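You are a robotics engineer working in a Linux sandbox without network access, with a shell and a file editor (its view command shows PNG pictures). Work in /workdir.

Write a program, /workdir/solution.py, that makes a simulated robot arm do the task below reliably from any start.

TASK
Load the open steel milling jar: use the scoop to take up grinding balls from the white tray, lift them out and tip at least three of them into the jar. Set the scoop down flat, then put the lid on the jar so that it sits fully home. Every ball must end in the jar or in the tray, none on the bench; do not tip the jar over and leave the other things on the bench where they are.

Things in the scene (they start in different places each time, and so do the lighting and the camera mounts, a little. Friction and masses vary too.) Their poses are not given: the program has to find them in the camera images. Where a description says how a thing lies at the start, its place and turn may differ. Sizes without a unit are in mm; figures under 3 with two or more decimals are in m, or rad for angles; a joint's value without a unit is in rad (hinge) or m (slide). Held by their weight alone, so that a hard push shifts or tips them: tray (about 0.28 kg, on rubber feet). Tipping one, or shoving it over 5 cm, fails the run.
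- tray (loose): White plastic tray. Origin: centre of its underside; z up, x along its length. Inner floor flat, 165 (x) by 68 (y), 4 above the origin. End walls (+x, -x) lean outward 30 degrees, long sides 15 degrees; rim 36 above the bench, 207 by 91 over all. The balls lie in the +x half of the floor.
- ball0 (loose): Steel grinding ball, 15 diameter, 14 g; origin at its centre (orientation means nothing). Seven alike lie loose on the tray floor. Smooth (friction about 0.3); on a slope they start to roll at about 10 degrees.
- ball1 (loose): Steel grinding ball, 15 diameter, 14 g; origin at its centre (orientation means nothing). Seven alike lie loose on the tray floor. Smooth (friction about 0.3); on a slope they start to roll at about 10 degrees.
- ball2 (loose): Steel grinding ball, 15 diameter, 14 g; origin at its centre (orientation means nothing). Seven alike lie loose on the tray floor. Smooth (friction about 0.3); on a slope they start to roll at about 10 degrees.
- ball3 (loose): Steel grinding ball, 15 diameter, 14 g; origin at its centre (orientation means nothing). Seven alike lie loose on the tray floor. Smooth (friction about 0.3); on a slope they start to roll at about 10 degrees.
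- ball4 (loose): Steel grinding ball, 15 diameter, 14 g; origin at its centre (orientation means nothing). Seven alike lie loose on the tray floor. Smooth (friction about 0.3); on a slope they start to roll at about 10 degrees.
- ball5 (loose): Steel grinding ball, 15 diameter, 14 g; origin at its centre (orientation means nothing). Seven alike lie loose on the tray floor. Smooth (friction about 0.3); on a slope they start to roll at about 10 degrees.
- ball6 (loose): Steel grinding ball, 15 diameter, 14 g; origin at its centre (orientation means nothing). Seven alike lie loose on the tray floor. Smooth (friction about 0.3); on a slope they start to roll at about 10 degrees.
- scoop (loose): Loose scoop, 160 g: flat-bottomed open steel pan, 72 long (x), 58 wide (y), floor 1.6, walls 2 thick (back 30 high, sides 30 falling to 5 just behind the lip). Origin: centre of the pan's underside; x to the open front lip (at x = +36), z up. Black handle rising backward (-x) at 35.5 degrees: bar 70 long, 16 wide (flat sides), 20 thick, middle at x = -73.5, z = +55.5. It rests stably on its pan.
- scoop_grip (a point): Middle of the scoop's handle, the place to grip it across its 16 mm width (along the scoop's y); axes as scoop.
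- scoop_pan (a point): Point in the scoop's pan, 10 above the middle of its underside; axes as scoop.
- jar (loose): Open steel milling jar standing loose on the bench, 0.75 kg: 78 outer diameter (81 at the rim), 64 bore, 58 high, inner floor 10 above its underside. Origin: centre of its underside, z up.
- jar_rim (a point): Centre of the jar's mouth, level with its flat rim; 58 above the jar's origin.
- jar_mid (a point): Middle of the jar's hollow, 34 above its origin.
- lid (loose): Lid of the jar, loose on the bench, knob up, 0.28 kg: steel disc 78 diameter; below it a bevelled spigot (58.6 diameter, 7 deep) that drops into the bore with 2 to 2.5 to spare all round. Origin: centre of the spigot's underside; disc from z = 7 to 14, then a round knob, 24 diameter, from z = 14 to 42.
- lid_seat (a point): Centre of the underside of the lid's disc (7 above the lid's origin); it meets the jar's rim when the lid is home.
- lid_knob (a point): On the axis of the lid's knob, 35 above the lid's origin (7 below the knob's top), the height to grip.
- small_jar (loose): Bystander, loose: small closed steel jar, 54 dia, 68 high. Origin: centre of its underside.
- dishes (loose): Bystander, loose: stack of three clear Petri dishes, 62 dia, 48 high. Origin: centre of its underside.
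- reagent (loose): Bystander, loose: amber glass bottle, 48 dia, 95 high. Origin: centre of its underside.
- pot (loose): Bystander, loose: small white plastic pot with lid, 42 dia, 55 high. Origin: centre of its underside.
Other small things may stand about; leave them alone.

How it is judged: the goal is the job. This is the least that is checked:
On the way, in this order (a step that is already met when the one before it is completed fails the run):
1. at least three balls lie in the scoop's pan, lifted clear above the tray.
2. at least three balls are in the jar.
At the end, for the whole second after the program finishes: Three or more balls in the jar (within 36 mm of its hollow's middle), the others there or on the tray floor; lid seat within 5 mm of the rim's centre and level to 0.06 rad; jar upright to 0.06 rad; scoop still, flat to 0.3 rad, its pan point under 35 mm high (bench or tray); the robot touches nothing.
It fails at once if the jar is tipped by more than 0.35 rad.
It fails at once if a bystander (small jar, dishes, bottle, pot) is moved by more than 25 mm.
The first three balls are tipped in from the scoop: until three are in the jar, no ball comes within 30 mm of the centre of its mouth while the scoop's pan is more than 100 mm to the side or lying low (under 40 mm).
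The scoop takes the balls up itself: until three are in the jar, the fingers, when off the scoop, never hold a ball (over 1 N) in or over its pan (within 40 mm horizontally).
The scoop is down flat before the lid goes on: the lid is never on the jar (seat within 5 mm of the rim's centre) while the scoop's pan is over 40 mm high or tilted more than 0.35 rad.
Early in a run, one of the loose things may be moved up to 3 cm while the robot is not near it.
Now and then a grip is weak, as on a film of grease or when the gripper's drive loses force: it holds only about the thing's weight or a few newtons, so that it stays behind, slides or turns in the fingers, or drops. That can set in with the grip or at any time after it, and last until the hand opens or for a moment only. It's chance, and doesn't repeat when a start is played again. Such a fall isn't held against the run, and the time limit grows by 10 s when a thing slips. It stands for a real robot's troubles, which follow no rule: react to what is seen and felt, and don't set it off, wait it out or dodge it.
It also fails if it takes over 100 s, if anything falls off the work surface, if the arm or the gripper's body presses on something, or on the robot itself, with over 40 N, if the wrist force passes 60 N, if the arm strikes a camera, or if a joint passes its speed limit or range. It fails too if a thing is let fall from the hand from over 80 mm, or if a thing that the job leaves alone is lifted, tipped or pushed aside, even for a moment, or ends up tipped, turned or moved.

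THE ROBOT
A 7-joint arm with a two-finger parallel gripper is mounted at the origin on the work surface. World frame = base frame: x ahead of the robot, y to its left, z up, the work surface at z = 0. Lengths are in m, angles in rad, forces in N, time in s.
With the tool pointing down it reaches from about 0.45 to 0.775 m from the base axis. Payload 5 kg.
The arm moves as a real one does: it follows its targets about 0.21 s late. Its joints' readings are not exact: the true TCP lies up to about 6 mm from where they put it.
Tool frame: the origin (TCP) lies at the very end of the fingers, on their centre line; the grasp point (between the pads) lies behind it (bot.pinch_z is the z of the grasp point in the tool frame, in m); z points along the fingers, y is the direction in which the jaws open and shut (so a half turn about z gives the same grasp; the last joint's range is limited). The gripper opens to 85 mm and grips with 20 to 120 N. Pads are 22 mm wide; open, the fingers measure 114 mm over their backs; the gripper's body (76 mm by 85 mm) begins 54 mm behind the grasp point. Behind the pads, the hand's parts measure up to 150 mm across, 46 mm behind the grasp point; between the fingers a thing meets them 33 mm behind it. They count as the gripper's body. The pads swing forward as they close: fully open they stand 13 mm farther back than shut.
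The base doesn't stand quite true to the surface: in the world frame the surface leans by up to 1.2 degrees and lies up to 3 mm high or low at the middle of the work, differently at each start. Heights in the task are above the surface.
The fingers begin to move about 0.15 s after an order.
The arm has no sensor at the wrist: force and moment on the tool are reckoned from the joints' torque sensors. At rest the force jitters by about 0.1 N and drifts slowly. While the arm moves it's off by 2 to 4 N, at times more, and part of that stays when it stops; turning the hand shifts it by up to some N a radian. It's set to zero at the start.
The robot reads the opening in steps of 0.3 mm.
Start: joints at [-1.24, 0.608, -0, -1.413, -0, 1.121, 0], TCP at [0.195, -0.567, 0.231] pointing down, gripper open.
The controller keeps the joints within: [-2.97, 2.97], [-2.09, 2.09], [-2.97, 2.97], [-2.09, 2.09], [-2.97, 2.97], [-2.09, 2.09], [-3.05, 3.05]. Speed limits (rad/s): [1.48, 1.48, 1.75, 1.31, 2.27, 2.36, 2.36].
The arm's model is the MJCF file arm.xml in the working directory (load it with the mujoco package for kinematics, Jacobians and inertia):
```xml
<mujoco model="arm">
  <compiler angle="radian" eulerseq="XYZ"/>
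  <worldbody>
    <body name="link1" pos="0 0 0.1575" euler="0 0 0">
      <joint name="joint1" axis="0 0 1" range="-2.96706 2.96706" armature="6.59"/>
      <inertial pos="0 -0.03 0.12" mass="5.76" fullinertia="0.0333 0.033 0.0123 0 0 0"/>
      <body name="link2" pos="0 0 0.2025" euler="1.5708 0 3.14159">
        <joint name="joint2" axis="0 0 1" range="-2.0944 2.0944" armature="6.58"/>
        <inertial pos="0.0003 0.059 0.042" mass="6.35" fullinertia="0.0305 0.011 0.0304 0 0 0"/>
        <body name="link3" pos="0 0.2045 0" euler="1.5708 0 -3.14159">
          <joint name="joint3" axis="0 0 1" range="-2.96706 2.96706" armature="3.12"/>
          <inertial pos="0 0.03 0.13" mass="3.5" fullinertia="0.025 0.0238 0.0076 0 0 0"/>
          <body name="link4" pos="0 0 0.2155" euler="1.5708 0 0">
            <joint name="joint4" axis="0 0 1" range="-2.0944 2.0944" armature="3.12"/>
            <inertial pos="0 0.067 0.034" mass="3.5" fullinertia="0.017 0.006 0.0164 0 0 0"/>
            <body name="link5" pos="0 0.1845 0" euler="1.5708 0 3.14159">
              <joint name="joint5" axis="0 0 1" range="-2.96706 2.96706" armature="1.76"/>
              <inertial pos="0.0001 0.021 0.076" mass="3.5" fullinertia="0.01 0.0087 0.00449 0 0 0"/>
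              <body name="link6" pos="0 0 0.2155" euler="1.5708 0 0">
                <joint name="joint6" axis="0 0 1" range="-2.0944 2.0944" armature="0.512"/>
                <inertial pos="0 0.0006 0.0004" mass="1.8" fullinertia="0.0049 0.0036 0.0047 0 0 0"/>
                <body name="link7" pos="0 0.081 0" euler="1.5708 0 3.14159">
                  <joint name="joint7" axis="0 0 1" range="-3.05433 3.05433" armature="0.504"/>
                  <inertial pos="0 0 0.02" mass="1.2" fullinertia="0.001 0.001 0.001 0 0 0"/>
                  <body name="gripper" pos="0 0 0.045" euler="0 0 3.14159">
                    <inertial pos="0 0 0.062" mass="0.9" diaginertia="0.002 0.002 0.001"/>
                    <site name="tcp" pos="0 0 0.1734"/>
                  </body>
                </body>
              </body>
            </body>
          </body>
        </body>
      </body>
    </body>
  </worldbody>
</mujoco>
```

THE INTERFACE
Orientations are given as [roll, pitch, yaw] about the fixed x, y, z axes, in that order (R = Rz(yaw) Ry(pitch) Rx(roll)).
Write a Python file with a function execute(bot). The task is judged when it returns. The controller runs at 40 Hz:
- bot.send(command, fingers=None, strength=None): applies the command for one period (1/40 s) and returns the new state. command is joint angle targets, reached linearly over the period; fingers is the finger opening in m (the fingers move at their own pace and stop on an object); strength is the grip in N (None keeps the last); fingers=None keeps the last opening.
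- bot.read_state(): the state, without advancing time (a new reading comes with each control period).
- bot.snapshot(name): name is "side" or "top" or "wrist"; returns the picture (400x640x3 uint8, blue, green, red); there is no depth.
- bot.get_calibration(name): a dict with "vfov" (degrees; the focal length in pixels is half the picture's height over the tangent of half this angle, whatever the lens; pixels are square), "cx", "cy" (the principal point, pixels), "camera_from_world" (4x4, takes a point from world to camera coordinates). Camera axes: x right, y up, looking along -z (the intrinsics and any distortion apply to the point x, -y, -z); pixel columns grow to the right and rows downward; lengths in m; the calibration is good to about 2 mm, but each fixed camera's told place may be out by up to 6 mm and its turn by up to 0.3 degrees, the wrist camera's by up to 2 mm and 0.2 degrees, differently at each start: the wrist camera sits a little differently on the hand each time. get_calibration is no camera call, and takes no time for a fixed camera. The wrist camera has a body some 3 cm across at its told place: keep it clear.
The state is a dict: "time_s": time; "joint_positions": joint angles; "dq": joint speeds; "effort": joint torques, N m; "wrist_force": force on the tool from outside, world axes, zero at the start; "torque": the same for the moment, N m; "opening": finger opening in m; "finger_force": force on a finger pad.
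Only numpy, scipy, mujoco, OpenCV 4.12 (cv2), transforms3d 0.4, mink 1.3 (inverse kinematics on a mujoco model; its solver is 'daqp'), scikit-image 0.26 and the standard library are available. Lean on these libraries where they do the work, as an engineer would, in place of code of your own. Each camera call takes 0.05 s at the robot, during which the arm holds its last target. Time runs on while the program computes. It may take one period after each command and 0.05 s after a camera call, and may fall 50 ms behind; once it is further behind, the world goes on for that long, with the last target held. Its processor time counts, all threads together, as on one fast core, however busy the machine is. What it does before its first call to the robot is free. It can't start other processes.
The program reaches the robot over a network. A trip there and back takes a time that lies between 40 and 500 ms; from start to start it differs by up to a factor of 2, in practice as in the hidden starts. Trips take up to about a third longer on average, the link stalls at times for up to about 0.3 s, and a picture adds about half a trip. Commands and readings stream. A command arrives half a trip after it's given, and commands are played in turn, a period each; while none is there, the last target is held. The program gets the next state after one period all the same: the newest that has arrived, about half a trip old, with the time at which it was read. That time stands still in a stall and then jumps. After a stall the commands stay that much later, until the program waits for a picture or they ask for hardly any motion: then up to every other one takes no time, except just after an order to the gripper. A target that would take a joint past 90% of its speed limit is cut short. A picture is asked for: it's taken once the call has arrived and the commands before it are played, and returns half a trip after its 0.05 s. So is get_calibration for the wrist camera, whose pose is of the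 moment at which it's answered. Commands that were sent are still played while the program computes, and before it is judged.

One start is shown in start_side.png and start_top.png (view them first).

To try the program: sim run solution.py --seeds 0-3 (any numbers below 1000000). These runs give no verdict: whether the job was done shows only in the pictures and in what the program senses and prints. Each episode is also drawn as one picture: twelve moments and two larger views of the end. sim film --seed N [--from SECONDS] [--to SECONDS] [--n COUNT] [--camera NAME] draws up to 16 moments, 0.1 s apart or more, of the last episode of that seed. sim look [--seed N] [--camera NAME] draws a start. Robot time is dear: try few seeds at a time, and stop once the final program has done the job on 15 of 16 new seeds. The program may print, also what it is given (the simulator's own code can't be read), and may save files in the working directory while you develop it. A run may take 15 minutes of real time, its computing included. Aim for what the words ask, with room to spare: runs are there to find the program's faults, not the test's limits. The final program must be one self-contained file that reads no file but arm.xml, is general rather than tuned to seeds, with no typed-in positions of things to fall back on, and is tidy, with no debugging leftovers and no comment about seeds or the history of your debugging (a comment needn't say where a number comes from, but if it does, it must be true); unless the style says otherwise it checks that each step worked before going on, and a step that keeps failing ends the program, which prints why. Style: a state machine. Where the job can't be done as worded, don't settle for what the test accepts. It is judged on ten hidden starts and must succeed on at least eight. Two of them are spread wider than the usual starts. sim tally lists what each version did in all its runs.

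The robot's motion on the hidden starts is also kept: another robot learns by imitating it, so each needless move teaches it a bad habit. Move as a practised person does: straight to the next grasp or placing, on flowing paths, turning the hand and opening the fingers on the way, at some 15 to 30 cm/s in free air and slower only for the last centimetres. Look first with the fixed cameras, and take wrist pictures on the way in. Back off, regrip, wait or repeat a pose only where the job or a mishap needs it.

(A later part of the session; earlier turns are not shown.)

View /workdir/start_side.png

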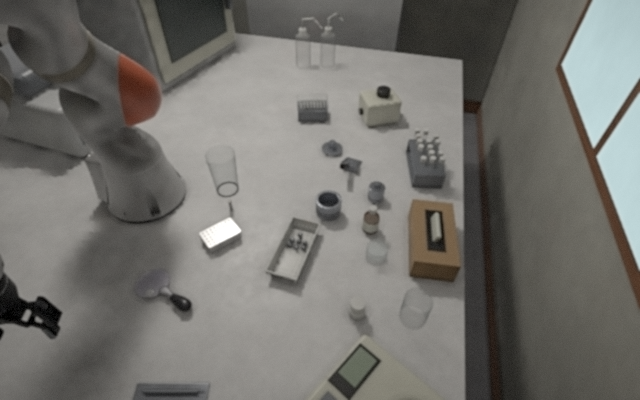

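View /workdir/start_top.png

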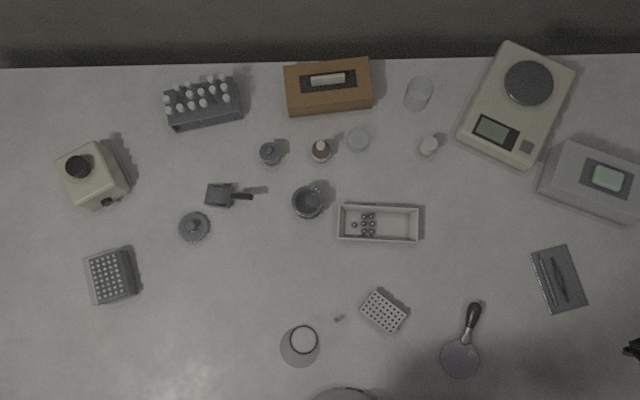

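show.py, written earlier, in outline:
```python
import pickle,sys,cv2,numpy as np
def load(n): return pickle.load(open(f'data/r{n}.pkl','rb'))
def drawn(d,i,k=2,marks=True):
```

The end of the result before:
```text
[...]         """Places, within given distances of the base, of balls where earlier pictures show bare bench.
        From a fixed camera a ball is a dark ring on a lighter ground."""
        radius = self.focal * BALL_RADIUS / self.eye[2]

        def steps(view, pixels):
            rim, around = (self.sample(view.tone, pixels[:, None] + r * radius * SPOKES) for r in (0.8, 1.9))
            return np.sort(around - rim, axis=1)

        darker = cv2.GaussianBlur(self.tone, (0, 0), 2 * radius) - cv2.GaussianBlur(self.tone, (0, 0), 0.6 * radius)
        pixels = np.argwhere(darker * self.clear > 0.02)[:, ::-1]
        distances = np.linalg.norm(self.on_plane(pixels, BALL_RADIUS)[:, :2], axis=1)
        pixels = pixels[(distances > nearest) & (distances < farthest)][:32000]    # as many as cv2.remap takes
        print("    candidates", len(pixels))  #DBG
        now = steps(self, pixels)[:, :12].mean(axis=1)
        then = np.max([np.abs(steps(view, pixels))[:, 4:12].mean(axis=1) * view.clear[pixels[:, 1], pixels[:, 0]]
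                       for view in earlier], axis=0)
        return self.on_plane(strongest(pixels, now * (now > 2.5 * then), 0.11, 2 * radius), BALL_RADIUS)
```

```bash
cd /workdir && sed -n 290,510p job.py
```

```bash
cd /workdir && cat local.py; cat dev.py; cat ends.py; ls; ls data
```

```text
        ahead = pose(offset * min(0.5, 0.02 / np.linalg.norm(offset)))
        steps = ((0.07, start), (CLEAR, ahead @ start))
        return [(raised(T, z - start[2, 3]), CARRY) for z, T in steps if z > start[2, 3] + 15 * MM]

    def measure_scoop(self, view):
        """Update the scoop's pose in the hand and count its load. Returns whether it was found.

        Its distance from the camera shows poorly, so a slip is looked for only if the lip or the
        end of the handle has left its place, and only among those that weight or a push can cause."""
        hand, sigma = self.arm.hand, spread(1.5 * MM, 0.4 * MM, 0.3 * DEG, DEG)
        scoop, found = view.fit(SCOOP, hand @ self.held, sigma, (3, 2))[0], True
        slid = view.step_across(apply(scoop, handle_end(apply(inv(scoop), view.eye), -33)[:, :3])) < 0.22
        if slid or view.step_across(apply(scoop, LIP_EDGE[:, :3])) < 0.025:
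            poses, costs = [], []
            for turn in np.r_[-14:12:0.7, 12:80:1.5] if slid else np.r_[-14:14:0.7]:
                across, down = ((0, -2, 2, -5, 5), range(0, 25 if turn > -0.5 else 1, 3)) if slid else ([0], [0])
                slides = np.array([(x, 0, -z) for x in across for z in down])
                poses.append(shifted_poses(pose(pitch=turn * DEG) @ self.held, slides * MM))
                costs.append(0.01 * np.minimum(abs(turn) + np.linalg.norm(slides, axis=1), 5))
            scoop = view.best_of(SCOOP, hand @ np.vstack(poses), np.concatenate(costs))
            scoop, quality = view.fit(SCOOP, scoop, sigma, (3, 2))
            found = quality > 0.45
            if np.linalg.norm(((scoop - hand @ self.held) @ LIP)[:3, 3]) > 2 * MM:
                self.doubt = 8 * MM
        self.held = inv(hand) @ scoop
        load = min(len(view.balls(apply(scoop, PAN_LOAD))), BALLS)
        self.may_have_spilt |= load < self.load
        self.load = load
        print(f"    held {found} slid={slid} load={load}", *fmt(self.grip @ self.held @ LIP))  #DBG
        return found

    def look_with_scoop(self):
        """Take a wrist picture and check the scoop in the hand, which is then masked out."""
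        view = self.look_at_held()
        self.check_hold()
        found = self.measure_scoop(view)
        # Scraping the tray needs a sound grip; pouring and putting down can make do with a shifted one.
        most_turn, most_slide = (9 * DEG, 10 * MM) if self.use_scoop() == self.enter_tray else (25 * DEG, 26 * MM)
        slip = self.grip @ self.held
        if not found or tilt_of(slip) > most_turn or np.linalg.norm(apply(slip, SCOOP_GRIP) - SCOOP_GRIP) > most_slide:
            raise Slipping
        view.hide(apply(self.arm.hand @ self.held, PAN_HULL), 2)
        view.hide(apply(self.arm.hand @ self.held, HANDLE_HULL))
        return view

    # ------------------------------------------------------------ the steps of the job

    def survey(self):
        view = self.arm.overview()
        found = []
        for name, shape, yaws in (("tray", TRAY, np.arange(0, 180, 3)), ("jar", JAR, np.zeros(1)),
                                  ("scoop", SCOOP, np.arange(0, 360, 5)), ("lid", LID, np.zeros(1))):
            T, quality = self.detect(view, shape, yaws * DEG, found)
            print("   ", name, f"{quality:.2f}", *fmt(T))  #DBG
            if quality < 0.35:
                self.say(f"  cannot make out the {name}")
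                return self.survey
            found.append(T)
        self.tray, self.jar, self.scoop, self.lid = found
        if self.ball_end(view, self.tray) < 0:
            self.tray = self.tray @ pose(yaw=np.pi)

        self.overviews = [deepcopy(view)]
        self.find_clutter(view)
        return self.pick_scoop

    def scoop_grasp(self, scoop):
        """The hand's pose on the handle. Leaning back lets the camera see past the lip, but takes more reach."""
        stroke = [at(self.tray, -6, 0, 4), at(self.tray, 76, 30, CARRY_PITCH), at(self.tray, 25, 125)]
        for lean in np.array([15, 10, 5, 0]) * DEG:
            if all(self.arm.in_reach(lip @ inv(LIP) @ scoop_grip(lean)) for lip in stroke):
                break
        lean = min(lean, 25 * DEG + pitch_of(scoop))
        grasps = [scoop @ scoop_grip(lean, *place) for place in ((0, 5), (12, 5), (20, 8), (27, 11))]
        grasps = [raised(T, max(0, self.bench_height(T[:3, 3]) + 28 * MM - T[2, 3])) for T in grasps]
        if self.scoop_rest is None or apart(scoop, self.scoop_rest) < 15 * MM:
            return grasps[0]
        # A scoop that has fallen beside something may have to be taken nearer the end of its handle.
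        return grasps[np.argmin(self.hindrance(grasps, jaws(OPEN), self.hulls(False)) + 0.3 * np.arange(4))]

    def pick_scoop(self):
        """Go to the scoop and see it close up, from far enough back that the fingers don't hide its handle."""
        self.reach_to(at(self.scoop_grasp(self.scoop), -25, 85))
        scoop, quality = self.arm.look().locate(SCOOP, self.scoop, 45 * MM, 20 * DEG,
                                                tilt=(0.3 if self.scoop_down else 4) * DEG)
        print(f"    scoop q={quality:.2f}", *fmt(scoop))  #DBG
        if quality < 0.6:
            return self.find_scoop
        self.scoop = scoop
        return self.grip_scoop

    def grip_scoop(self):
        scoop = self.scoop
        grasp = self.scoop_grasp(scoop)
        self.grip = inv(scoop) @ grasp
        above = apply(inv(grasp), self.arm.target[:3, 3])[2] > 35 * MM
        self.arm.move(([(grasp @ pose(35 * MM * UP), 0.15)] if above else []) + [(grasp, 0.07)])
        self.close_on(inv(self.grip), SCOOP_STRENGTH, self.find_scoop, self.check_scoop)
        if self.scoop_rest is None:
            self.scoop_rest, self.bench_points["scoop"] = scoop, scoop[:3, 3]
            # While the fingers close, see whether the tray is still where it was.
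            self.overviews.append(self.arm.overview())
            tray, quality = self.overviews[-1].locate(TRAY, self.tray, 40 * MM, 10 * DEG, height=MM)
            print(f"    tray top q={quality:.2f}", *fmt(tray))  #DBG
            if quality > GOOD_FIT and apart(tray, self.tray) > 8 * MM:
                self.tray = self.on_bench(tray)
        if not 12 * MM < self.arm.wait_for_fingers() < 19 * MM:
            self.say("  the fingers are not on the handle alone")
            self.release()
            return self.find_scoop
        self.scoop_down, self.load = False, 0

        if pitch_of(scoop) < -25 * DEG:    # it lay on its back: it has to be put flat and gripped afresh
            self.carry([(raised(scoop, 0.07), CARRY)])
            return self.lay_scoop_down
        if not self.strokes:
            return self.enter_tray
        self.carry([(at(upright(scoop), 0, 75, CARRY_PITCH), CARRY)])    # there may be balls in the pan
        return self.check_scoop

    def check_scoop(self):
        self.look_with_scoop()
        return self.use_scoop()

    def use_scoop(self):
        """What to do next, with the scoop in the hand."""
        if self.load and self.load + self.in_jar >= NEEDED:
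            return self.pour
        return self.park_scoop if self.in_jar >= NEEDED or self.may_have_spilt or self.strays else self.enter_tray

    def enter_tray(self):
        """Look at the tray past the scoop, then lower the lip onto its floor behind the balls."""
        tray = self.on_bench(self.tray)
        for aside, leeway in ((-12, 22 * MM), (-70, 50 * MM)):
            over = self.aimed(at(tray, 0, CLEAR / MM, CARRY_PITCH if self.load else 0, aside),
                              self.held @ LIP, at(tray, 103, 36)[:3, 3], 32)
            self.arm.move(self.climb(self.arm.target @ self.held @ LIP, over) + [(over, FAST)], self.held @ LIP,
                          self.check_hold if self.strokes else self.check_steady, 0.7)
            seen, quality = self.look_with_scoop().locate(TRAY, tray, 40 * MM, 8 * DEG)
            print(f"    tray q={quality:.2f}", *fmt(seen))  #DBG
            if quality > 0.68 and apart(seen, tray) < leeway:
                break
        else:
            raise Failed("cannot make out the tray from the wrist")
        self.tray = tray = upright(seen)
        self.bench_points["tray"] = tray[:3, 3]

        # Once the balls have been stirred they may lie anywhere, so go in steeply, farther back.
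        x, pitch = (-45, 35) if self.strokes else (-6, 5)
        touched = self.arm.lower([(at(tray, x + 4, 48, pitch), CARRY), (at(tray, x, TRAY_FLOOR + 6, pitch), NEAR),
                                  (at(tray, x, TRAY_FLOOR - 14, pitch), FEEL)], self.held @ LIP,
                                 self.check_hold if self.load else self.check_steady)
        floor = (self.arm.target @ self.held @ LIP)[:3, 3]
        print("    touch", *fmt(inv(tray) @ self.arm.target @ self.held @ LIP))  #DBG
        self.load = 0
        if not touched or floor[2] - tray[2, 3] > (TRAY_FLOOR + 17) * MM:
            self.say("  the lip has not met the floor")
            return self.enter_tray
        self.bench_points.setdefault("floor", floor - (TRAY_FLOOR + 1) * MM * UP)
        return self.scoop_balls

    def scoop_balls(self):
        """Run the lip along the floor into the end wall, then tip the pan back and lift.

        The lip leaves the wall early, so that it doesn't run balls up the corners and over the rim."""
        tray = self.tray
        lip = inv(tray) @ self.arm.target @ self.held @ LIP
        slope = (self.bench_height(apply(tray, (0.1, 0, 0))) - self.bench_height(tray[:3, 3])) / 0.1

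        def on_floor(x, pitch, rise=0):
            return at(tray, x, min(lip[2, 3] / MM, TRAY_FLOOR + 3) + slope * (x - lip[0, 3] / MM) + rise, pitch)

        legs = [(on_floor(0, 16), 0.08), (on_floor(35, 5), 0.08)] if self.strokes else []
        self.strokes += 1
        self.carry(legs + [(on_floor(55, 4), NEAR), (on_floor(TRAY_END, 4), 0.045),
                           (on_floor(TRAY_END + 10 * np.tan(30 * DEG), -6, 10), 0.04),
                           (on_floor(TRAY_END - 6, CARRY_PITCH, 28), 0.045),
                           (on_floor(TRAY_END - 6, CARRY_PITCH, 55), 0.08),
                           (on_floor(TRAY_END - 6, CARRY_PITCH, 115), 0.16)], LIP)
        self.look_with_scoop()
        self.say(f"  {self.load} balls in the pan")
        if self.use_scoop() == self.enter_tray:    # too few: see whether some have gone astray
            self.find_strays(self.arm.overview())
        return self.use_scoop()

    def pour(self):
        jar = self.on_bench(self.jar)
        hand_over_jar = at(np.eye(4), -45, 130, CARRY_PITCH) @ inv(self.held @ LIP)
        yaw = heading(self.freest_turn(jar, hand_over_jar, apply(self.held, rectangle(70, 60, 0)[:, :3]), []))
        for _ in range(3):
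            jar = upright(jar, yaw)
            over = self.aimed(at(jar, 0, JAR_RIM + 72, CARRY_PITCH), self.held @ LIP, at(jar, 40, JAR_RIM)[:3, 3], 26)
            self.carry(self.climb(self.arm.target @ self.held @ LIP, over) + [(over, CARRY)], LIP, 0.7)
            seen, quality = self.look_with_scoop().locate(JAR, jar, 45 * MM, height=3 * MM)
            print(f"    jar q={quality:.2f}", *fmt(seen), *fmt(jar))  #DBG
            if quality > 0.65 or (quality > 0.4 and apart(seen, jar) < 15 * MM):
                break
            jar = self.on_bench(seen)
        else:
            raise Failed("cannot make out the jar from the wrist")
        self.jar = jar = upright(seen, yaw)
        self.bench_points["jar"] = jar[:3, 3]

        poured, spilt_before = self.load, self.may_have_spilt
        self.may_have_spilt = True    # until the balls are seen in the jar
        self.arm.move([(at(jar, -15, JAR_RIM + 22, -2), NEAR), (at(jar, -12, JAR_RIM + 7, 8), FINE),
                       (at(jar, -12, JAR_RIM + 7, 20), 0.02), (at(jar, -14, JAR_RIM + 7, 30), 0.03)],
                      self.held @ LIP, lambda leg: self.check_steady() if leg == 0 else self.check_hold())
        view = self.look_with_scoop()
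        if self.load:    # a ball has stuck: tip further
            self.carry([(at(jar, -14, JAR_RIM + 7, 42), 0.04)], LIP)
            view = self.look_with_scoop()
        self.in_jar += poured - self.load
        seen = len(view.balls(apply(jar, JAR_LOAD), 0.55))
        self.say(f"  {poured - self.load} tipped in, {seen} to be seen past the lip")
        self.may_have_spilt = spilt_before or seen == 0
        return self.park_scoop

    def park_scoop(self):
        rest, start = self.scoop_rest, self.arm.target @ self.held
        carried = resting(rest, CARRY_PITCH * DEG if self.load else 0)
```

```text
import mujoco,numpy as np,sys
from scipy import ndimage,signal
from multiprocessing import Pool
D=np.pi/180
def xml(mu,balls):
    def box(p,s,e=(0,0,0)): return f'<geom type="box" pos="{p[0]/1e3} {p[1]/1e3} {p[2]/1e3}" size="{s[0]/1e3} {s[1]/1e3} {s[2]/1e3}" euler="{e[0]} {e[1]} {e[2]}"/>'
    t=box((0,0,2),(86,37,2))
    for s in(1,-1):
        t+=box((s*(82.5+16*np.tan(30*D)+1.25*np.cos(30*D)),0,20-1.25*np.sin(30*D)),(1.25,45,18.5),(0,s*30,0))
        t+=box((0,s*(34+16*np.tan(15*D)+1.25*np.cos(15*D)),20-.3),(103,1.25,16.6),(-s*15,0,0))
    sc=box((-36,0,.8),(36,29,.8))+box((-71,0,15),(1,29,15))
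    ms=''
    for s in(1,-1):
        v=' '.join(f'{x/1e3} {s*y/1e3} {z/1e3}' for y in(27,29) for x,z in((-72,0),(-72,30),(-5,5),(-5,0)));ms+=f'<mesh name="w{s}" vertex="{v}"/>';sc+=f'<geom type="mesh" mesh="w{s}"/>'
    b=''.join(f'<body pos="{x/1e3} {y/1e3} .0116"><freejoint/><geom size=".0075" mass=".014" condim="6" priority="1" friction="{mu} .0005 .0013"/></body>' for x,y in balls)
    return f'''<mujoco><option timestep=".001" cone="elliptic" impratio="5" integrator="implicitfast"/><default><geom solref=".004 1" solimp=".95 .99 .0005"/></default><asset>{ms}</asset><worldbody><geom type="plane" size="1 1 1" contype="2" conaffinity="0"/>
<body>{t.replace('<geom','<geom contype="2" conaffinity="0"')}</body>
<body name="s"><joint type="slide" axis="1 0 0" armature="5"/><joint type="slide" axis="0 1 0" armature="5"/><joint type="slide" axis="0 0 1" armature="5"/><joint axis="0 1 0" armature="5"/>{sc.replace('<geom','<geom contype="2" conaffinity="0"')}</body>{b.replace('<geom','<geom contype="1" conaffinity="3"')}</worldbody></mujoco>'''
def run(a):
    legs,seed=a;r=np.random.default_rng(seed)
    balls=[(x+r.uniform(-2,2),y+r.uniform(-2,2)) for x,y in[(21,-20),(21,0),(21,20),(41,-20),(41,0),(41,20),(61,0)]]
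    m=mujoco.MjModel.from_xml_string(xml(r.uniform(.22,.4),balls));d=mujoco.MjData(m)
    ex,ey,ez=min(r.normal(0,1.2),.3),r.normal(0,1),abs(r.normal(0,.5))
    K=np.array([(-6,4,legs[0][2])]+[l[:3] for l in legs],float);T=np.r_[0,np.cumsum([max(np.linalg.norm(k[:2])/l[3],abs(k[2])*D/min(1.2,.012*l[3])) for k,l in zip(np.diff(K,axis=0),legs)])]
    c=np.arange(-.3,T[-1]+.7,.001);w=signal.windows.hann(451)
    P=ndimage.convolve1d(np.array([np.interp(c,T,k) for k in K.T]).T,w/w.sum(),axis=0,mode='nearest')
    Q=np.c_[(P[:,0]+ex)/1e3,P[:,0]*0+ey/1e3,(P[:,1]+ez)/1e3,P[:,2]*D];V=np.gradient(Q,.001,axis=0);Z=[];rel=[]
    for q,v in zip(Q,V):
        d.qpos[:4]=q;d.qvel[:4]=v;mujoco.mj_step(m,d);Z.append(d.qpos[4:].reshape(7,7)[:,2].copy())
    B=d.qpos[4:].reshape(7,7)[:,:3];pan=B[:,2]>.06;out=(B[:,2]<.009)
    return pan.sum(),out.sum(),np.array(Z)[:,~pan].max()*1e3 if (~pan).any() else 0,T[-1]
t=np.tan(30*D)
def S(x=82.5,h=7,p1=-3,back=15,p0=5,v0=80,v1=35,v2=40,z2=31): return [(55,4,p0+1,v0),(x,4,p0,v1),(x+h*t,4+h,p1,v2),(x+h*t-back,z2,-17,v2),(x+h*t-back,60,-17,80),(x+h*t-back,100,-17,150)]
C={'wall':S(h=27,p1=-17,back=5,z2=40),'h7 b15':S(),'h7 b5':S(back=5),'h7 b0':S(back=0),'h12 b10':S(h=12,p1=-7,back=10),'h16 b10':S(h=16,p1=-11,back=10),'h12 b10 p2':S(h=12,p1=-7,back=10,p0=2),'h12 b10 p2 fast':S(h=12,p1=-7,back=10,p0=2,v0=120,v1=70),'h12 short':S(x=80,h=12,p1=-7,back=10,p0=2)}
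if __name__=='__main__':
    if len(sys.argv)>1: C=eval(sys.argv[1])
    with Pool(4) as p:
        for k,l in C.items():
            R=np.array(p.map(run,[(l,s) for s in range(60)]));print(f'{k:18s}','pan',np.bincount(R[:,0].astype(int),minlength=8),'spilled runs',(R[:,1]>0).sum(),'left-ball peak z',np.percentile(R[:,2],[50,90,100]).round(),'T %.1f'%R[0,3],flush=True)
CONFIG=None
import pickle, os, time, traceback, numpy as np
class Rec:
    def __init__(s,bot): s.b=bot; s.log=[]; s.pics=[]; s.cal={}; s.pinch_z=bot.pinch_z; s.notes=[]
    def send(s,q,f=None,st=None):
        r=s.b.send(q,f,st); s.log.append((np.array(q),f,r)); return r
    def read_state(s): return s.b.read_state()
    def snapshot(s,n):
        im=s.b.snapshot(n); s.pics.append((n,im,s.b.read_state(),len(s.log))); return im
    def get_calibration(s,n):
        c=s.b.get_calibration(n); s.cal.setdefault(n,(c,s.b.read_state())); return c
def execute(bot):
    import sys,types
    mod=types.ModuleType('sol');sys.modules['sol']=mod;ns=mod.__dict__
    exec(compile(open('build.py').read(),'build.py','exec'),ns)
    r=Rec(bot)
    fit=ns['View'].fit
    def myfit(v,shape,start,*a,**k):
        T,q=fit(v,shape,start,*a,**k)
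        name=[n for n in('SCOOP','TRAY','JAR','LID') if ns[n] is shape]
        idx=[i for i,p in enumerate(r.pics) if p[1] is v.image][0]
        r.notes.append((idx,name[0] if name else '',start,T,q,v.from_world,np.packbits(v.clear)))
        return T,q
    ns['View'].fit=myfit
    if CONFIG:
        say=ns['Job'].say;send=r.send;st=dict(n=None,done=False)
        def mysay(j,t):
            say(j,t)
            if t==CONFIG[0] and st['n'] is None: st['n']=len(r.log)+int(CONFIG[1]*40)
        def mysend(q,f=None,s=None):
            if st['n'] is not None and 0<=len(r.log)-st['n']<CONFIG[3]:
                if len(r.log)==st['n']: print('   ### forced drop')
                f=CONFIG[2]
            return send(q,f,s)
        ns['Job'].say=mysay;r.send=mysend
    try: ns['execute'](r)
    except Exception: traceback.print_exc(file=sys.stdout)
    n=len([f for f in os.listdir('data') if f.startswith('r')])
    while True:
        try: f=open(f'data/r{n}.pkl','xb');break
        except FileExistsError: n+=1
    pickle.dump(dict(log=r.log,pics=r.pics,cal=r.cal,notes=r.notes),f);f.close();print('saved',n)
import sys,glob,cv2,numpy as np
ims=[]
for s in sys.argv[1:]:
    f=max(glob.glob(f'pics/film_*_{s}.png'),key=lambda f:int(f.split('_')[1]));m=cv2.imread(f)[675:]
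    m=cv2.convertScaleAbs(np.hstack([m[:330,130:470],m[20:350,660:1160]]),alpha=1.25);m=cv2.resize(m,None,fx=1.15,fy=1.15,interpolation=2);cv2.putText(m,s,(5,22),0,.8,(0,255,255),2);ims.append(m)
ims+=[ims[0]*0]*(len(ims)%2)
cv2.imwrite('m.png',np.vstack([np.hstack(ims[i:i+2]) for i in range(0,len(ims),2)]))
a.png
arm.py
arm.xml
build.py
build_a.py
build_b.py
build_old.py
data
dev.py
dev_a.py
dev_b.py
dev_c.py
e2.py
ed.py
ends.py
g.py
g2.py
g3.py
g4.py
g5.py
gal.py
job.py
job0.py
job_v1.py
local.py
looks
m.png
m1.png
m2.png
mishap.sh
mk.sh
out_a.txt
out_b.txt
out_c.txt
p.png
p1.png
p2.png
pics
plot.py
probe0.py
probe1.py
rect.py
show.py
solution.py
start_side.png
start_top.png
t_b.py
t_c.py
t_cl.py
t_h.py
t_h2.py
t_h3.py
t_h4.py
t_home.py
t_home2.py
t_l.py
t_open.py
t_s.py
t_st.py
t_st2.py
t_top.py
t_top2.py
t_tr.py
t_w.py
t_wb.py
t_z.py
t_z2.py
t_z3.py
t_z4.py
vis.py
vis_v1.py
z2.txt
p0_0.pkl
p1.pkl
r0.pkl
r1.pkl
r10.pkl
r11.pkl
r12.pkl
r13.pkl
r14.pkl
r15.pkl
r16.pkl
r17.pkl
r18.pkl
r19.pkl
r2.pkl
r20.pkl
r21.pkl
r22.pkl
r23.pkl
r24.pkl
r25.pkl
r26.pkl
r27.pkl
r28.pkl
r29.pkl
r3.pkl
r30.pkl
r31.pkl
r32.pkl
r33.pkl
r34.pkl
r4.pkl
r5.pkl
r6.pkl
r7.pkl
r8.pkl
r9.pkl
```

```bash
cd /workdir && sim film --seed 203 --from 18.6 --to 21.6 --n 16 --camera wrist; sim tally | tail -8
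```

```text
picture: /workdir/pics/part_9_203.png
version 13, dev.py: 8 runs, on seeds 12,15-18,101; peak wrist force 53 N, highest fall 55 mm, largest shift of a thing to be left alone 0 mm
version 14, dev.py: 4 runs, on seeds 15-16,19-20; peak wrist force 32 N, highest fall 44 mm, largest shift of a thing to be left alone 0 mm
version 15, dev_a.py: 1 runs, on seeds 21; peak wrist force 13 N, highest fall 32 mm, largest shift of a thing to be left alone 0 mm
version 16, dev_b.py: 1 runs, on seeds 22; peak wrist force 28 N, highest fall 36 mm, largest shift of a thing to be left alone 0 mm
version 17, dev_a.py: 1 runs, on seeds 23; peak wrist force 26 N, highest fall 40 mm, largest shift of a thing to be left alone 0 mm
version 18, dev_a.py: 1 runs, on seeds 24; peak wrist force 7 N, highest fall 44 mm, largest shift of a thing to be left alone 0 mm
version 19, solution.py: 4 runs, on seeds 100-103; peak wrist force 38 N, highest fall 39 mm, largest shift of a thing to be left alone 0 mm
version 20, solution.py as it stands: 4 runs, on seeds 200-203; peak wrist force 32 N, highest fall 43 mm, largest shift of a thing to be left alone 0 mm
```

View /workdir/pics/part_9_203.png

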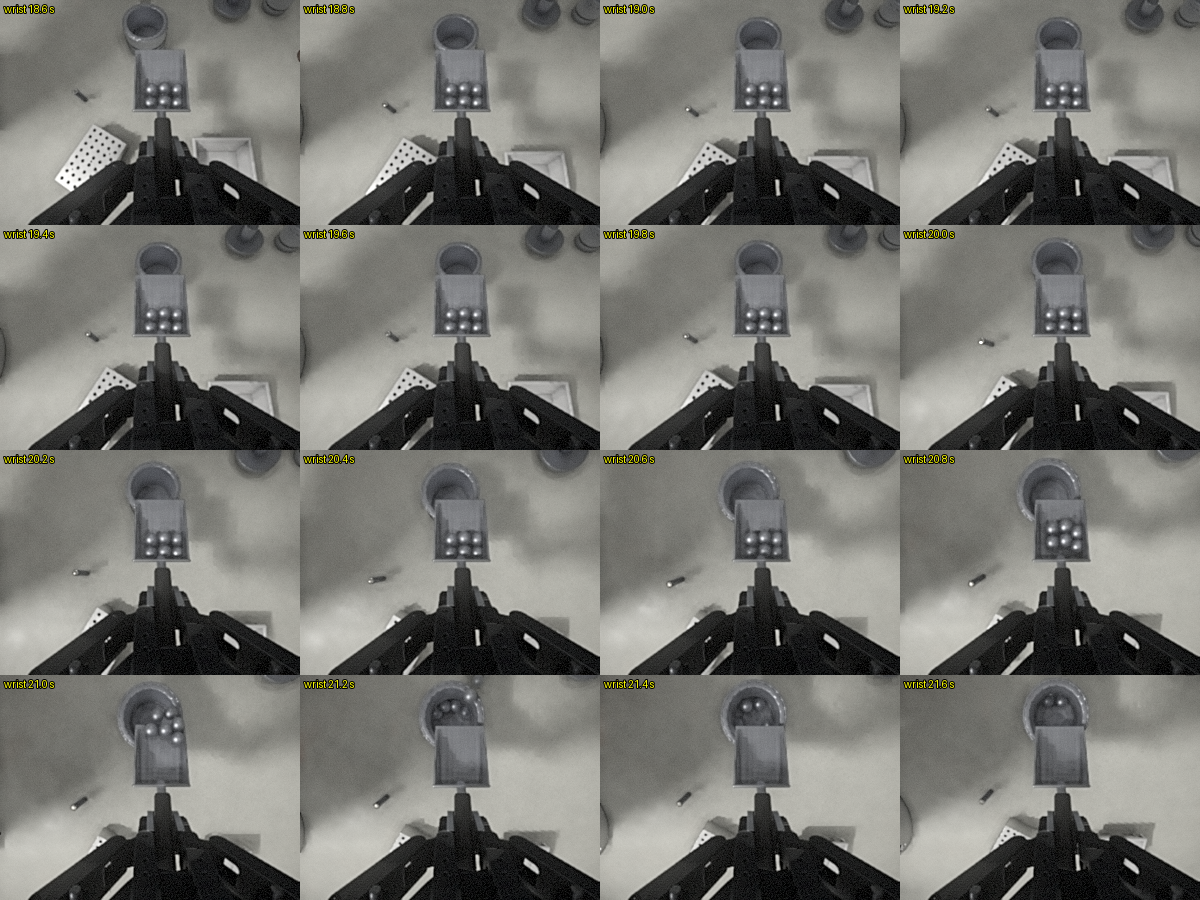

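```bash
cd /workdir && sim run dev.py --seeds 203 | grep -v "^    \["; cat plot.py
```

```text
seed 203: ran (38.14 s, 1.38 s of it while the program computed)
  peaks (forces smoothed over 0.04 s; joint_speed as a share of its limit): {'wrist_N': 30.93, 'joint_speed': 0.67}
  printed:
      0.1 s  survey
        tray 0.81 [493.1, -191.7, 0.0] [0.0, 0.0, 82.8]
        jar 1.00 [413.3, 123.3, 0.0] [0.0, 0.0, 0.0]
        scoop 0.78 [458.6, 323.1, 0.0] [0.0, 0.0, 105.3]
        lid 0.76 [608.8, 193.3, 0.0] [0.0, 0.0, -0.0]
      0.4 s  pick scoop
        scoop q=0.88 [440.0, 333.3, -4.1] [0.1, -0.0, 106.1]
      5.4 s  grip scoop
        tray top q=0.77 [493.2, -192.7, -0.1] [0.0, 0.0, 82.6]
      7.5 s  enter tray
        held True slid=False load=0 [35.1, -0.0, -0.2] [0.1, 0.1, 0.4]
        tray q=0.96 [496.7, -192.6, 0.6] [-0.0, 0.0, 82.9]
        touch [-6.0, -0.0, 5.0] [-0.0, 5.0, -0.0]
     13.4 s  scoop balls
        held True slid=False load=5 [35.3, -0.5, -0.1] [0.1, 0.1, 0.1]
     17.1 s    5 balls in the pan
     17.1 s  pour
        held True slid=False load=5 [35.2, -0.7, -0.3] [0.1, 0.2, -0.1]
        jar q=0.82 [415.7, 122.7, -1.1] [0.0, -0.0, 92.5] [413.3, 123.3, -2.2] [0.0, 0.0, 92.5]
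        held True slid=False load=0 [34.6, -0.4, -0.8] [0.1, 0.6, 0.0]
     22.5 s    5 tipped in, 3 to be seen past the lip
     22.5 s  park scoop
        touch True [-0.0, 0.0, 0.4] [0.0, 0.0, -0.0]
        candidates 12789
        strays []
     26.2 s  pick lid
        lid q=0.93 [607.5, 189.1, -2.8] [-0.0, -0.0, -0.0] [608.8, 193.3, -2.4] [0.0, 0.0, -0.0]
     28.3 s  grip lid
     30.2 s  seat lid
        lid held q=0.91 [-0.3, -0.1, -38.0] [0.0, 0.0, -0.0]
        jar q=0.91 [413.9, 120.7, -1.9] [0.0, -0.0, 126.1] [415.7, 122.7, -1.8] [0.0, 0.0, 126.1]
        touch False [0.0, 0.0, 53.5] [0.0, -0.0, 0.0]
     35.2 s  check lid
        lid q=0.92 [-0.2, 0.2, 51.4] [0.5, 1.2, 0.0] 0.0010499999999999971
     36.7 s  done: 5 balls in the jar, lid home
    saved 35
seed 203 drawn, picture: /workdir/pics/film_49_203.png
1 run
from show import *
d=load(sys.argv[1]);t0,t1=(float(x) for x in sys.argv[2:4]) if len(sys.argv)>3 else (0,999)
m=mujoco.MjModel.from_xml_path('arm.xml');D=mujoco.MjData(m)
def fk(q):
    D.qpos[:]=q;mujoco.mj_kinematics(m,D);return D.site_xpos[0].copy(),D.site_xmat[0].reshape(3,3).copy()
L=[x for x in d['log'] if t0<=x[2]['time_s']<=t1];t=np.array([s['time_s'] for _,_,s in L])
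P=np.array([fk(s['joint_positions'])[0] for _,_,s in L]);C=np.array([fk(q)[0] for q,_,s in L])
def speed(s):
    fk(s['joint_positions']);mujoco.mj_comPos(m,D);J=np.zeros((3,7));mujoco.mj_jacSite(m,D,J,None,0);return np.linalg.norm(J@s['dq'])
ch={'z mm':np.c_[P[:,2],C[:,2]]*1e3,'speed':np.array([[speed(s)] for _,_,s in L]),'Fxy':np.array([s['wrist_force'][:2]-L[0][2]['wrist_force'][:2] for _,_,s in L]),'Fz':np.array([s['wrist_force'][2:] for _,_,s in L]),'eff567':np.array([s['effort'][4:]-L[0][2]['effort'][4:] for _,_,s in L]),'open':np.array([[s['opening']*1e3] for _,_,s in L]),'ff':np.array([[s['finger_force']] for _,_,s in L])}
W,H=1800,190;out=[]
for k,y in ch.items():
    im=np.full((H,W,3),255,'u1');lo,hi=y.min(),y.max()+1e-6;X=(60+(t-t[0])/(t[-1]-t[0])*(W-70))
    for tt in np.arange(np.ceil(t[0]),t[-1],1 if t[-1]-t[0]<30 else 2):
        x=int(60+(tt-t[0])/(t[-1]-t[0])*(W-70));cv2.line(im,(x,0),(x,H),(220,220,220));cv2.putText(im,'%d'%tt,(x,H-3),0,.4,(0,0,0))
    for v in np.linspace(lo,hi,5):
        yy=int(H-15-(v-lo)/(hi-lo)*(H-30));cv2.line(im,(55,yy),(W,yy),(230,230,230));cv2.putText(im,'%.2f'%v,(0,yy),0,.4,(0,0,0))
    for j in range(y.shape[1]): cv2.polylines(im,[np.c_[X,H-15-(y[:,j]-lo)/(hi-lo)*(H-30)].astype(np.int32)],False,[(200,0,0),(0,0,220),(0,150,0)][j],1,cv2.LINE_AA)
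    cv2.putText(im,k,(70,14),0,.5,(0,0,0));out.append(im)
cv2.imwrite('p.png',np.vstack(out))
```

```bash
cd /workdir && cat > t_p.py <<'E'
from show import *
import build as B
np.set_printoptions(precision=3,suppress=True,linewidth=200)
d=load(sys.argv[1]);t0,t1=map(float,sys.argv[2:4])
m=mujoco.MjModel.from_xml_path('arm.xml');D=mujoco.MjData(m)
def fk(q):
    D.qpos[:]=q;mujoco.mj_kinematics(m,D);T=np.eye(4);T[:3,3]=D.site_xpos[0];T[:3,:3]=D.site_xmat[0].reshape(3,3);return T
L=[x for x in d['log'] if t0<=x[2]['time_s']<=t1]
F=B.pose((0,0,-0.0187),roll=np.pi)@B.inv(B.scoop_grip(15*B.DEG))@B.LIP
ref=B.inv(B.upright(fk(L[-1][0])@F))
for q,_,s in L[::4]:
    a,b=ref@fk(q)@F,ref@fk(s['joint_positions'])@F
    print('%.2f'%s['time_s'],B.fmt(a),B.fmt(b),q,s['dq'].round(2))
E
python t_p.py 35 19.3 22.4
```

```text
19.32 ([-56.9, 2.1, 61.8], [-0.1, -16.3, -0.2]) ([-60.0, 2.2, 64.3], [-0.1, -17.1, -0.2]) [-0.469  0.591 -0.    -1.893  0.561  1.022 -2.468] [ 0.  0.  0.  0. -0. -0. -0.]
19.41 ([-49.6, 1.9, 55.7], [-0.1, -14.4, -0.1]) ([-60.1, 2.2, 64.3], [-0.1, -17.1, -0.2]) [-0.439  0.574 -0.    -1.915  0.552  0.982 -2.44 ] [ 0. -0.  0. -0. -0. -0.  0.]
19.52 ([-40.5, 1.5, 48.3], [-0.2, -12.1, -0.1]) ([-59.7, 2.2, 63.9], [-0.1, -16.9, -0.2]) [-0.4    0.555 -0.    -1.941  0.54   0.934 -2.402] [ 0.04 -0.02 -0.   -0.03 -0.01 -0.06  0.04]
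19.59 ([-32.4, 1.2, 41.7], [-0.2, -10.1, -0.1]) ([-58.6, 2.2, 62.9], [-0.1, -16.7, -0.2]) [-0.363  0.54  -0.    -1.962  0.526  0.892 -2.364] [ 0.1  -0.06 -0.   -0.07 -0.03 -0.14  0.09]
19.73 ([-24.7, 0.8, 35.3], [-0.2, -8.2, -0.1]) ([-52.6, 1.9, 57.8], [-0.1, -15.1, -0.2]) [-0.326  0.526 -0.    -1.98   0.51   0.853 -2.323] [ 0.26 -0.14  0.   -0.18 -0.08 -0.34  0.25]
19.82 ([-16.9, 0.5, 28.9], [-0.2, -6.2, -0.0]) ([-45.4, 1.6, 52.0], [-0.1, -13.3, -0.2]) [-0.288  0.515 -0.    -1.997  0.492  0.815 -2.277] [ 0.33 -0.16  0.   -0.21 -0.11 -0.4   0.32]
19.92 ([-9.1, 0.1, 22.6], [-0.2, -4.3, -0.0]) ([-38.3, 1.4, 46.2], [-0.1, -11.6, -0.1]) [-0.248  0.505 -0.    -2.012  0.469  0.778 -2.226] [ 0.35 -0.15  0.   -0.2  -0.13 -0.4   0.36]
20.02 ([-2.0, -0.3, 16.4], [-0.3, -2.2, -0.0]) ([-29.9, 1.1, 39.3], [-0.1, -9.5, -0.1]) [-0.206  0.495 -0.    -2.025  0.44   0.743 -2.167] [ 0.37 -0.13  0.   -0.19 -0.16 -0.39  0.41]
20.09 ([1.8, -0.8, 11.0], [-0.3, 0.5, -0.0]) ([-24.7, 0.9, 35.0], [-0.1, -8.2, -0.1]) [-0.163  0.481 -0.    -2.036  0.388  0.71  -2.086] [ 0.38 -0.12  0.   -0.18 -0.18 -0.39  0.43]
20.23 ([2.1, -1.3, 6.5], [-0.4, 3.9, -0.0]) ([-14.5, 0.5, 26.5], [-0.1, -5.6, -0.1]) [-0.116  0.463 -0.    -2.045  0.31   0.681 -1.978] [ 0.4  -0.1   0.   -0.15 -0.23 -0.37  0.51]
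20.32 ([2.1, -1.6, 2.2], [-0.5, 7.2, -0.1]) ([-7.4, 0.3, 20.2], [-0.1, -3.5, -0.0]) [-0.069  0.449 -0.    -2.051  0.224  0.661 -1.863] [ 0.41 -0.11 -0.   -0.13 -0.34 -0.35  0.62]
20.38 ([2.3, -1.1, -0.4], [-0.3, 9.5, -0.1]) ([-4.2, 0.3, 16.7], [-0.1, -2.1, -0.0]) [-0.035  0.441 -0.    -2.054  0.159  0.655 -1.777] [ 0.43 -0.13  0.   -0.12 -0.44 -0.34  0.73]
20.52 ([2.1, -0.6, -0.3], [-0.2, 10.7, -0.0]) ([0.0, 0.2, 9.1], [-0.0, 1.9, -0.0]) [-0.016  0.435 -0.    -2.053  0.123  0.658 -1.729] [ 0.44 -0.15  0.   -0.09 -0.67 -0.27  0.95]
20.62 ([1.9, -0.4, 0.3], [-0.1, 11.8, -0.0]) ([1.2, 0.1, 4.8], [-0.1, 4.9, -0.0]) [-0.001  0.429 -0.    -2.053  0.091  0.662 -1.688] [ 0.42 -0.12  0.   -0.06 -0.71 -0.19  0.96]
20.73 ([1.9, -0.3, 0.4], [-0.1, 13.1, -0.0]) ([1.9, 0.1, 1.8], [-0.1, 7.4, 0.0]) [ 0.02   0.423 -0.    -2.052  0.053  0.666 -1.637] [ 0.33 -0.09  0.   -0.03 -0.59 -0.09  0.79]
20.81 ([1.9, -0.3, 0.4], [-0.1, 14.5, -0.0]) ([2.1, 0.1, 0.6], [-0.1, 9.0, 0.0]) [ 0.041  0.418 -0.    -2.051  0.013  0.67  -1.586] [ 0.25 -0.08 -0.   -0.01 -0.46 -0.03  0.62]
20.92 ([1.9, -0.4, 0.4], [-0.1, 15.9, -0.0]) ([2.1, 0.1, 0.2], [-0.1, 10.6, 0.0]) [ 0.062  0.413 -0.    -2.05  -0.025  0.676 -1.534] [ 0.2  -0.07 -0.   -0.   -0.38  0.01  0.5 ]
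21.01 ([1.9, -0.4, 0.3], [-0.1, 17.3, -0.0]) ([2.1, 0.0, 0.2], [-0.1, 11.8, -0.0]) [ 0.083  0.41  -0.    -2.049 -0.063  0.684 -1.484] [ 0.2  -0.06  0.    0.   -0.38  0.03  0.5 ]
21.12 ([1.9, -0.4, 0.3], [-0.1, 18.7, -0.0]) ([2.0, 0.0, 0.2], [-0.1, 13.2, -0.0]) [ 0.104  0.407 -0.    -2.046 -0.1    0.692 -1.434] [ 0.2  -0.05  0.    0.01 -0.38  0.04  0.51]
21.18 ([1.8, -0.4, 0.3], [-0.1, 20.1, -0.1]) ([2.0, 0.0, 0.2], [-0.1, 14.2, -0.0]) [ 0.127  0.405  0.    -2.044 -0.139  0.703 -1.382] [ 0.21 -0.05  0.    0.01 -0.38  0.05  0.51]
21.31 ([1.4, -0.5, 0.3], [-0.2, 22.0, -0.1]) ([2.0, 0.1, 0.2], [-0.1, 15.9, -0.0]) [ 0.155  0.403  0.    -2.04  -0.186  0.719 -1.319] [ 0.21 -0.04  0.    0.01 -0.38  0.07  0.5 ]
21.39 ([0.9, -0.7, 0.4], [-0.2, 24.2, -0.1]) ([2.0, 0.1, 0.2], [-0.0, 17.0, -0.0]) [ 0.188  0.403  0.    -2.034 -0.238  0.739 -1.249] [ 0.21 -0.03  0.    0.02 -0.37  0.08  0.5 ]
21.50 ([0.4, -0.8, 0.4], [-0.2, 26.4, -0.1]) ([2.0, 0.1, 0.1], [-0.0, 18.5, -0.0]) [ 0.219  0.405  0.    -2.027 -0.286  0.762 -1.183] [ 0.23 -0.03  0.    0.03 -0.39  0.1   0.52]
21.61 ([0.0, -0.7, 0.4], [-0.2, 28.4, -0.1]) ([1.8, 0.1, 0.1], [-0.0, 20.3, -0.0]) [ 0.25   0.408  0.    -2.02  -0.328  0.786 -1.124] [ 0.27 -0.02  0.    0.04 -0.45  0.14  0.6 ]
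21.73 ([-0.2, -0.5, 0.3], [-0.2, 30.0, -0.1]) ([1.4, 0.1, 0.1], [-0.0, 22.5, -0.0]) [ 0.273  0.413  0.    -2.014 -0.358  0.806 -1.082] [ 0.3  -0.    0.    0.05 -0.48  0.18  0.65]
21.75 ([-0.2, -0.1, 0.1], [-0.1, 30.3, -0.0]) ([1.3, 0.1, 0.0], [-0.0, 23.0, -0.0]) [ 0.278  0.414 -0.    -2.012 -0.363  0.812 -1.074] [ 0.3   0.    0.    0.05 -0.48  0.19  0.65]
21.93 ([-0.0, -0.0, 0.0], [-0.0, 30.0, -0.0]) ([0.7, 0.1, 0.0], [-0.0, 26.6, 0.0]) [ 0.273  0.414  0.    -2.013 -0.356  0.807 -1.084] [ 0.29  0.03  0.    0.07 -0.41  0.22  0.57]
22.02 ([-0.0, 0.0, -0.0], [-0.0, 29.8, 0.0]) ([0.4, -0.0, 0.0], [-0.0, 28.1, 0.0]) [ 0.27   0.413  0.    -2.014 -0.352  0.805 -1.089] [ 0.2   0.02 -0.    0.05 -0.27  0.16  0.38]
22.12 ([0.0, -0.0, -0.0], [-0.0, 29.8, 0.0]) ([0.2, -0.1, 0.1], [-0.1, 29.3, -0.0]) [ 0.27   0.413 -0.    -2.014 -0.352  0.805 -1.089] [ 0.12  0.02  0.    0.03 -0.15  0.1   0.22]
```

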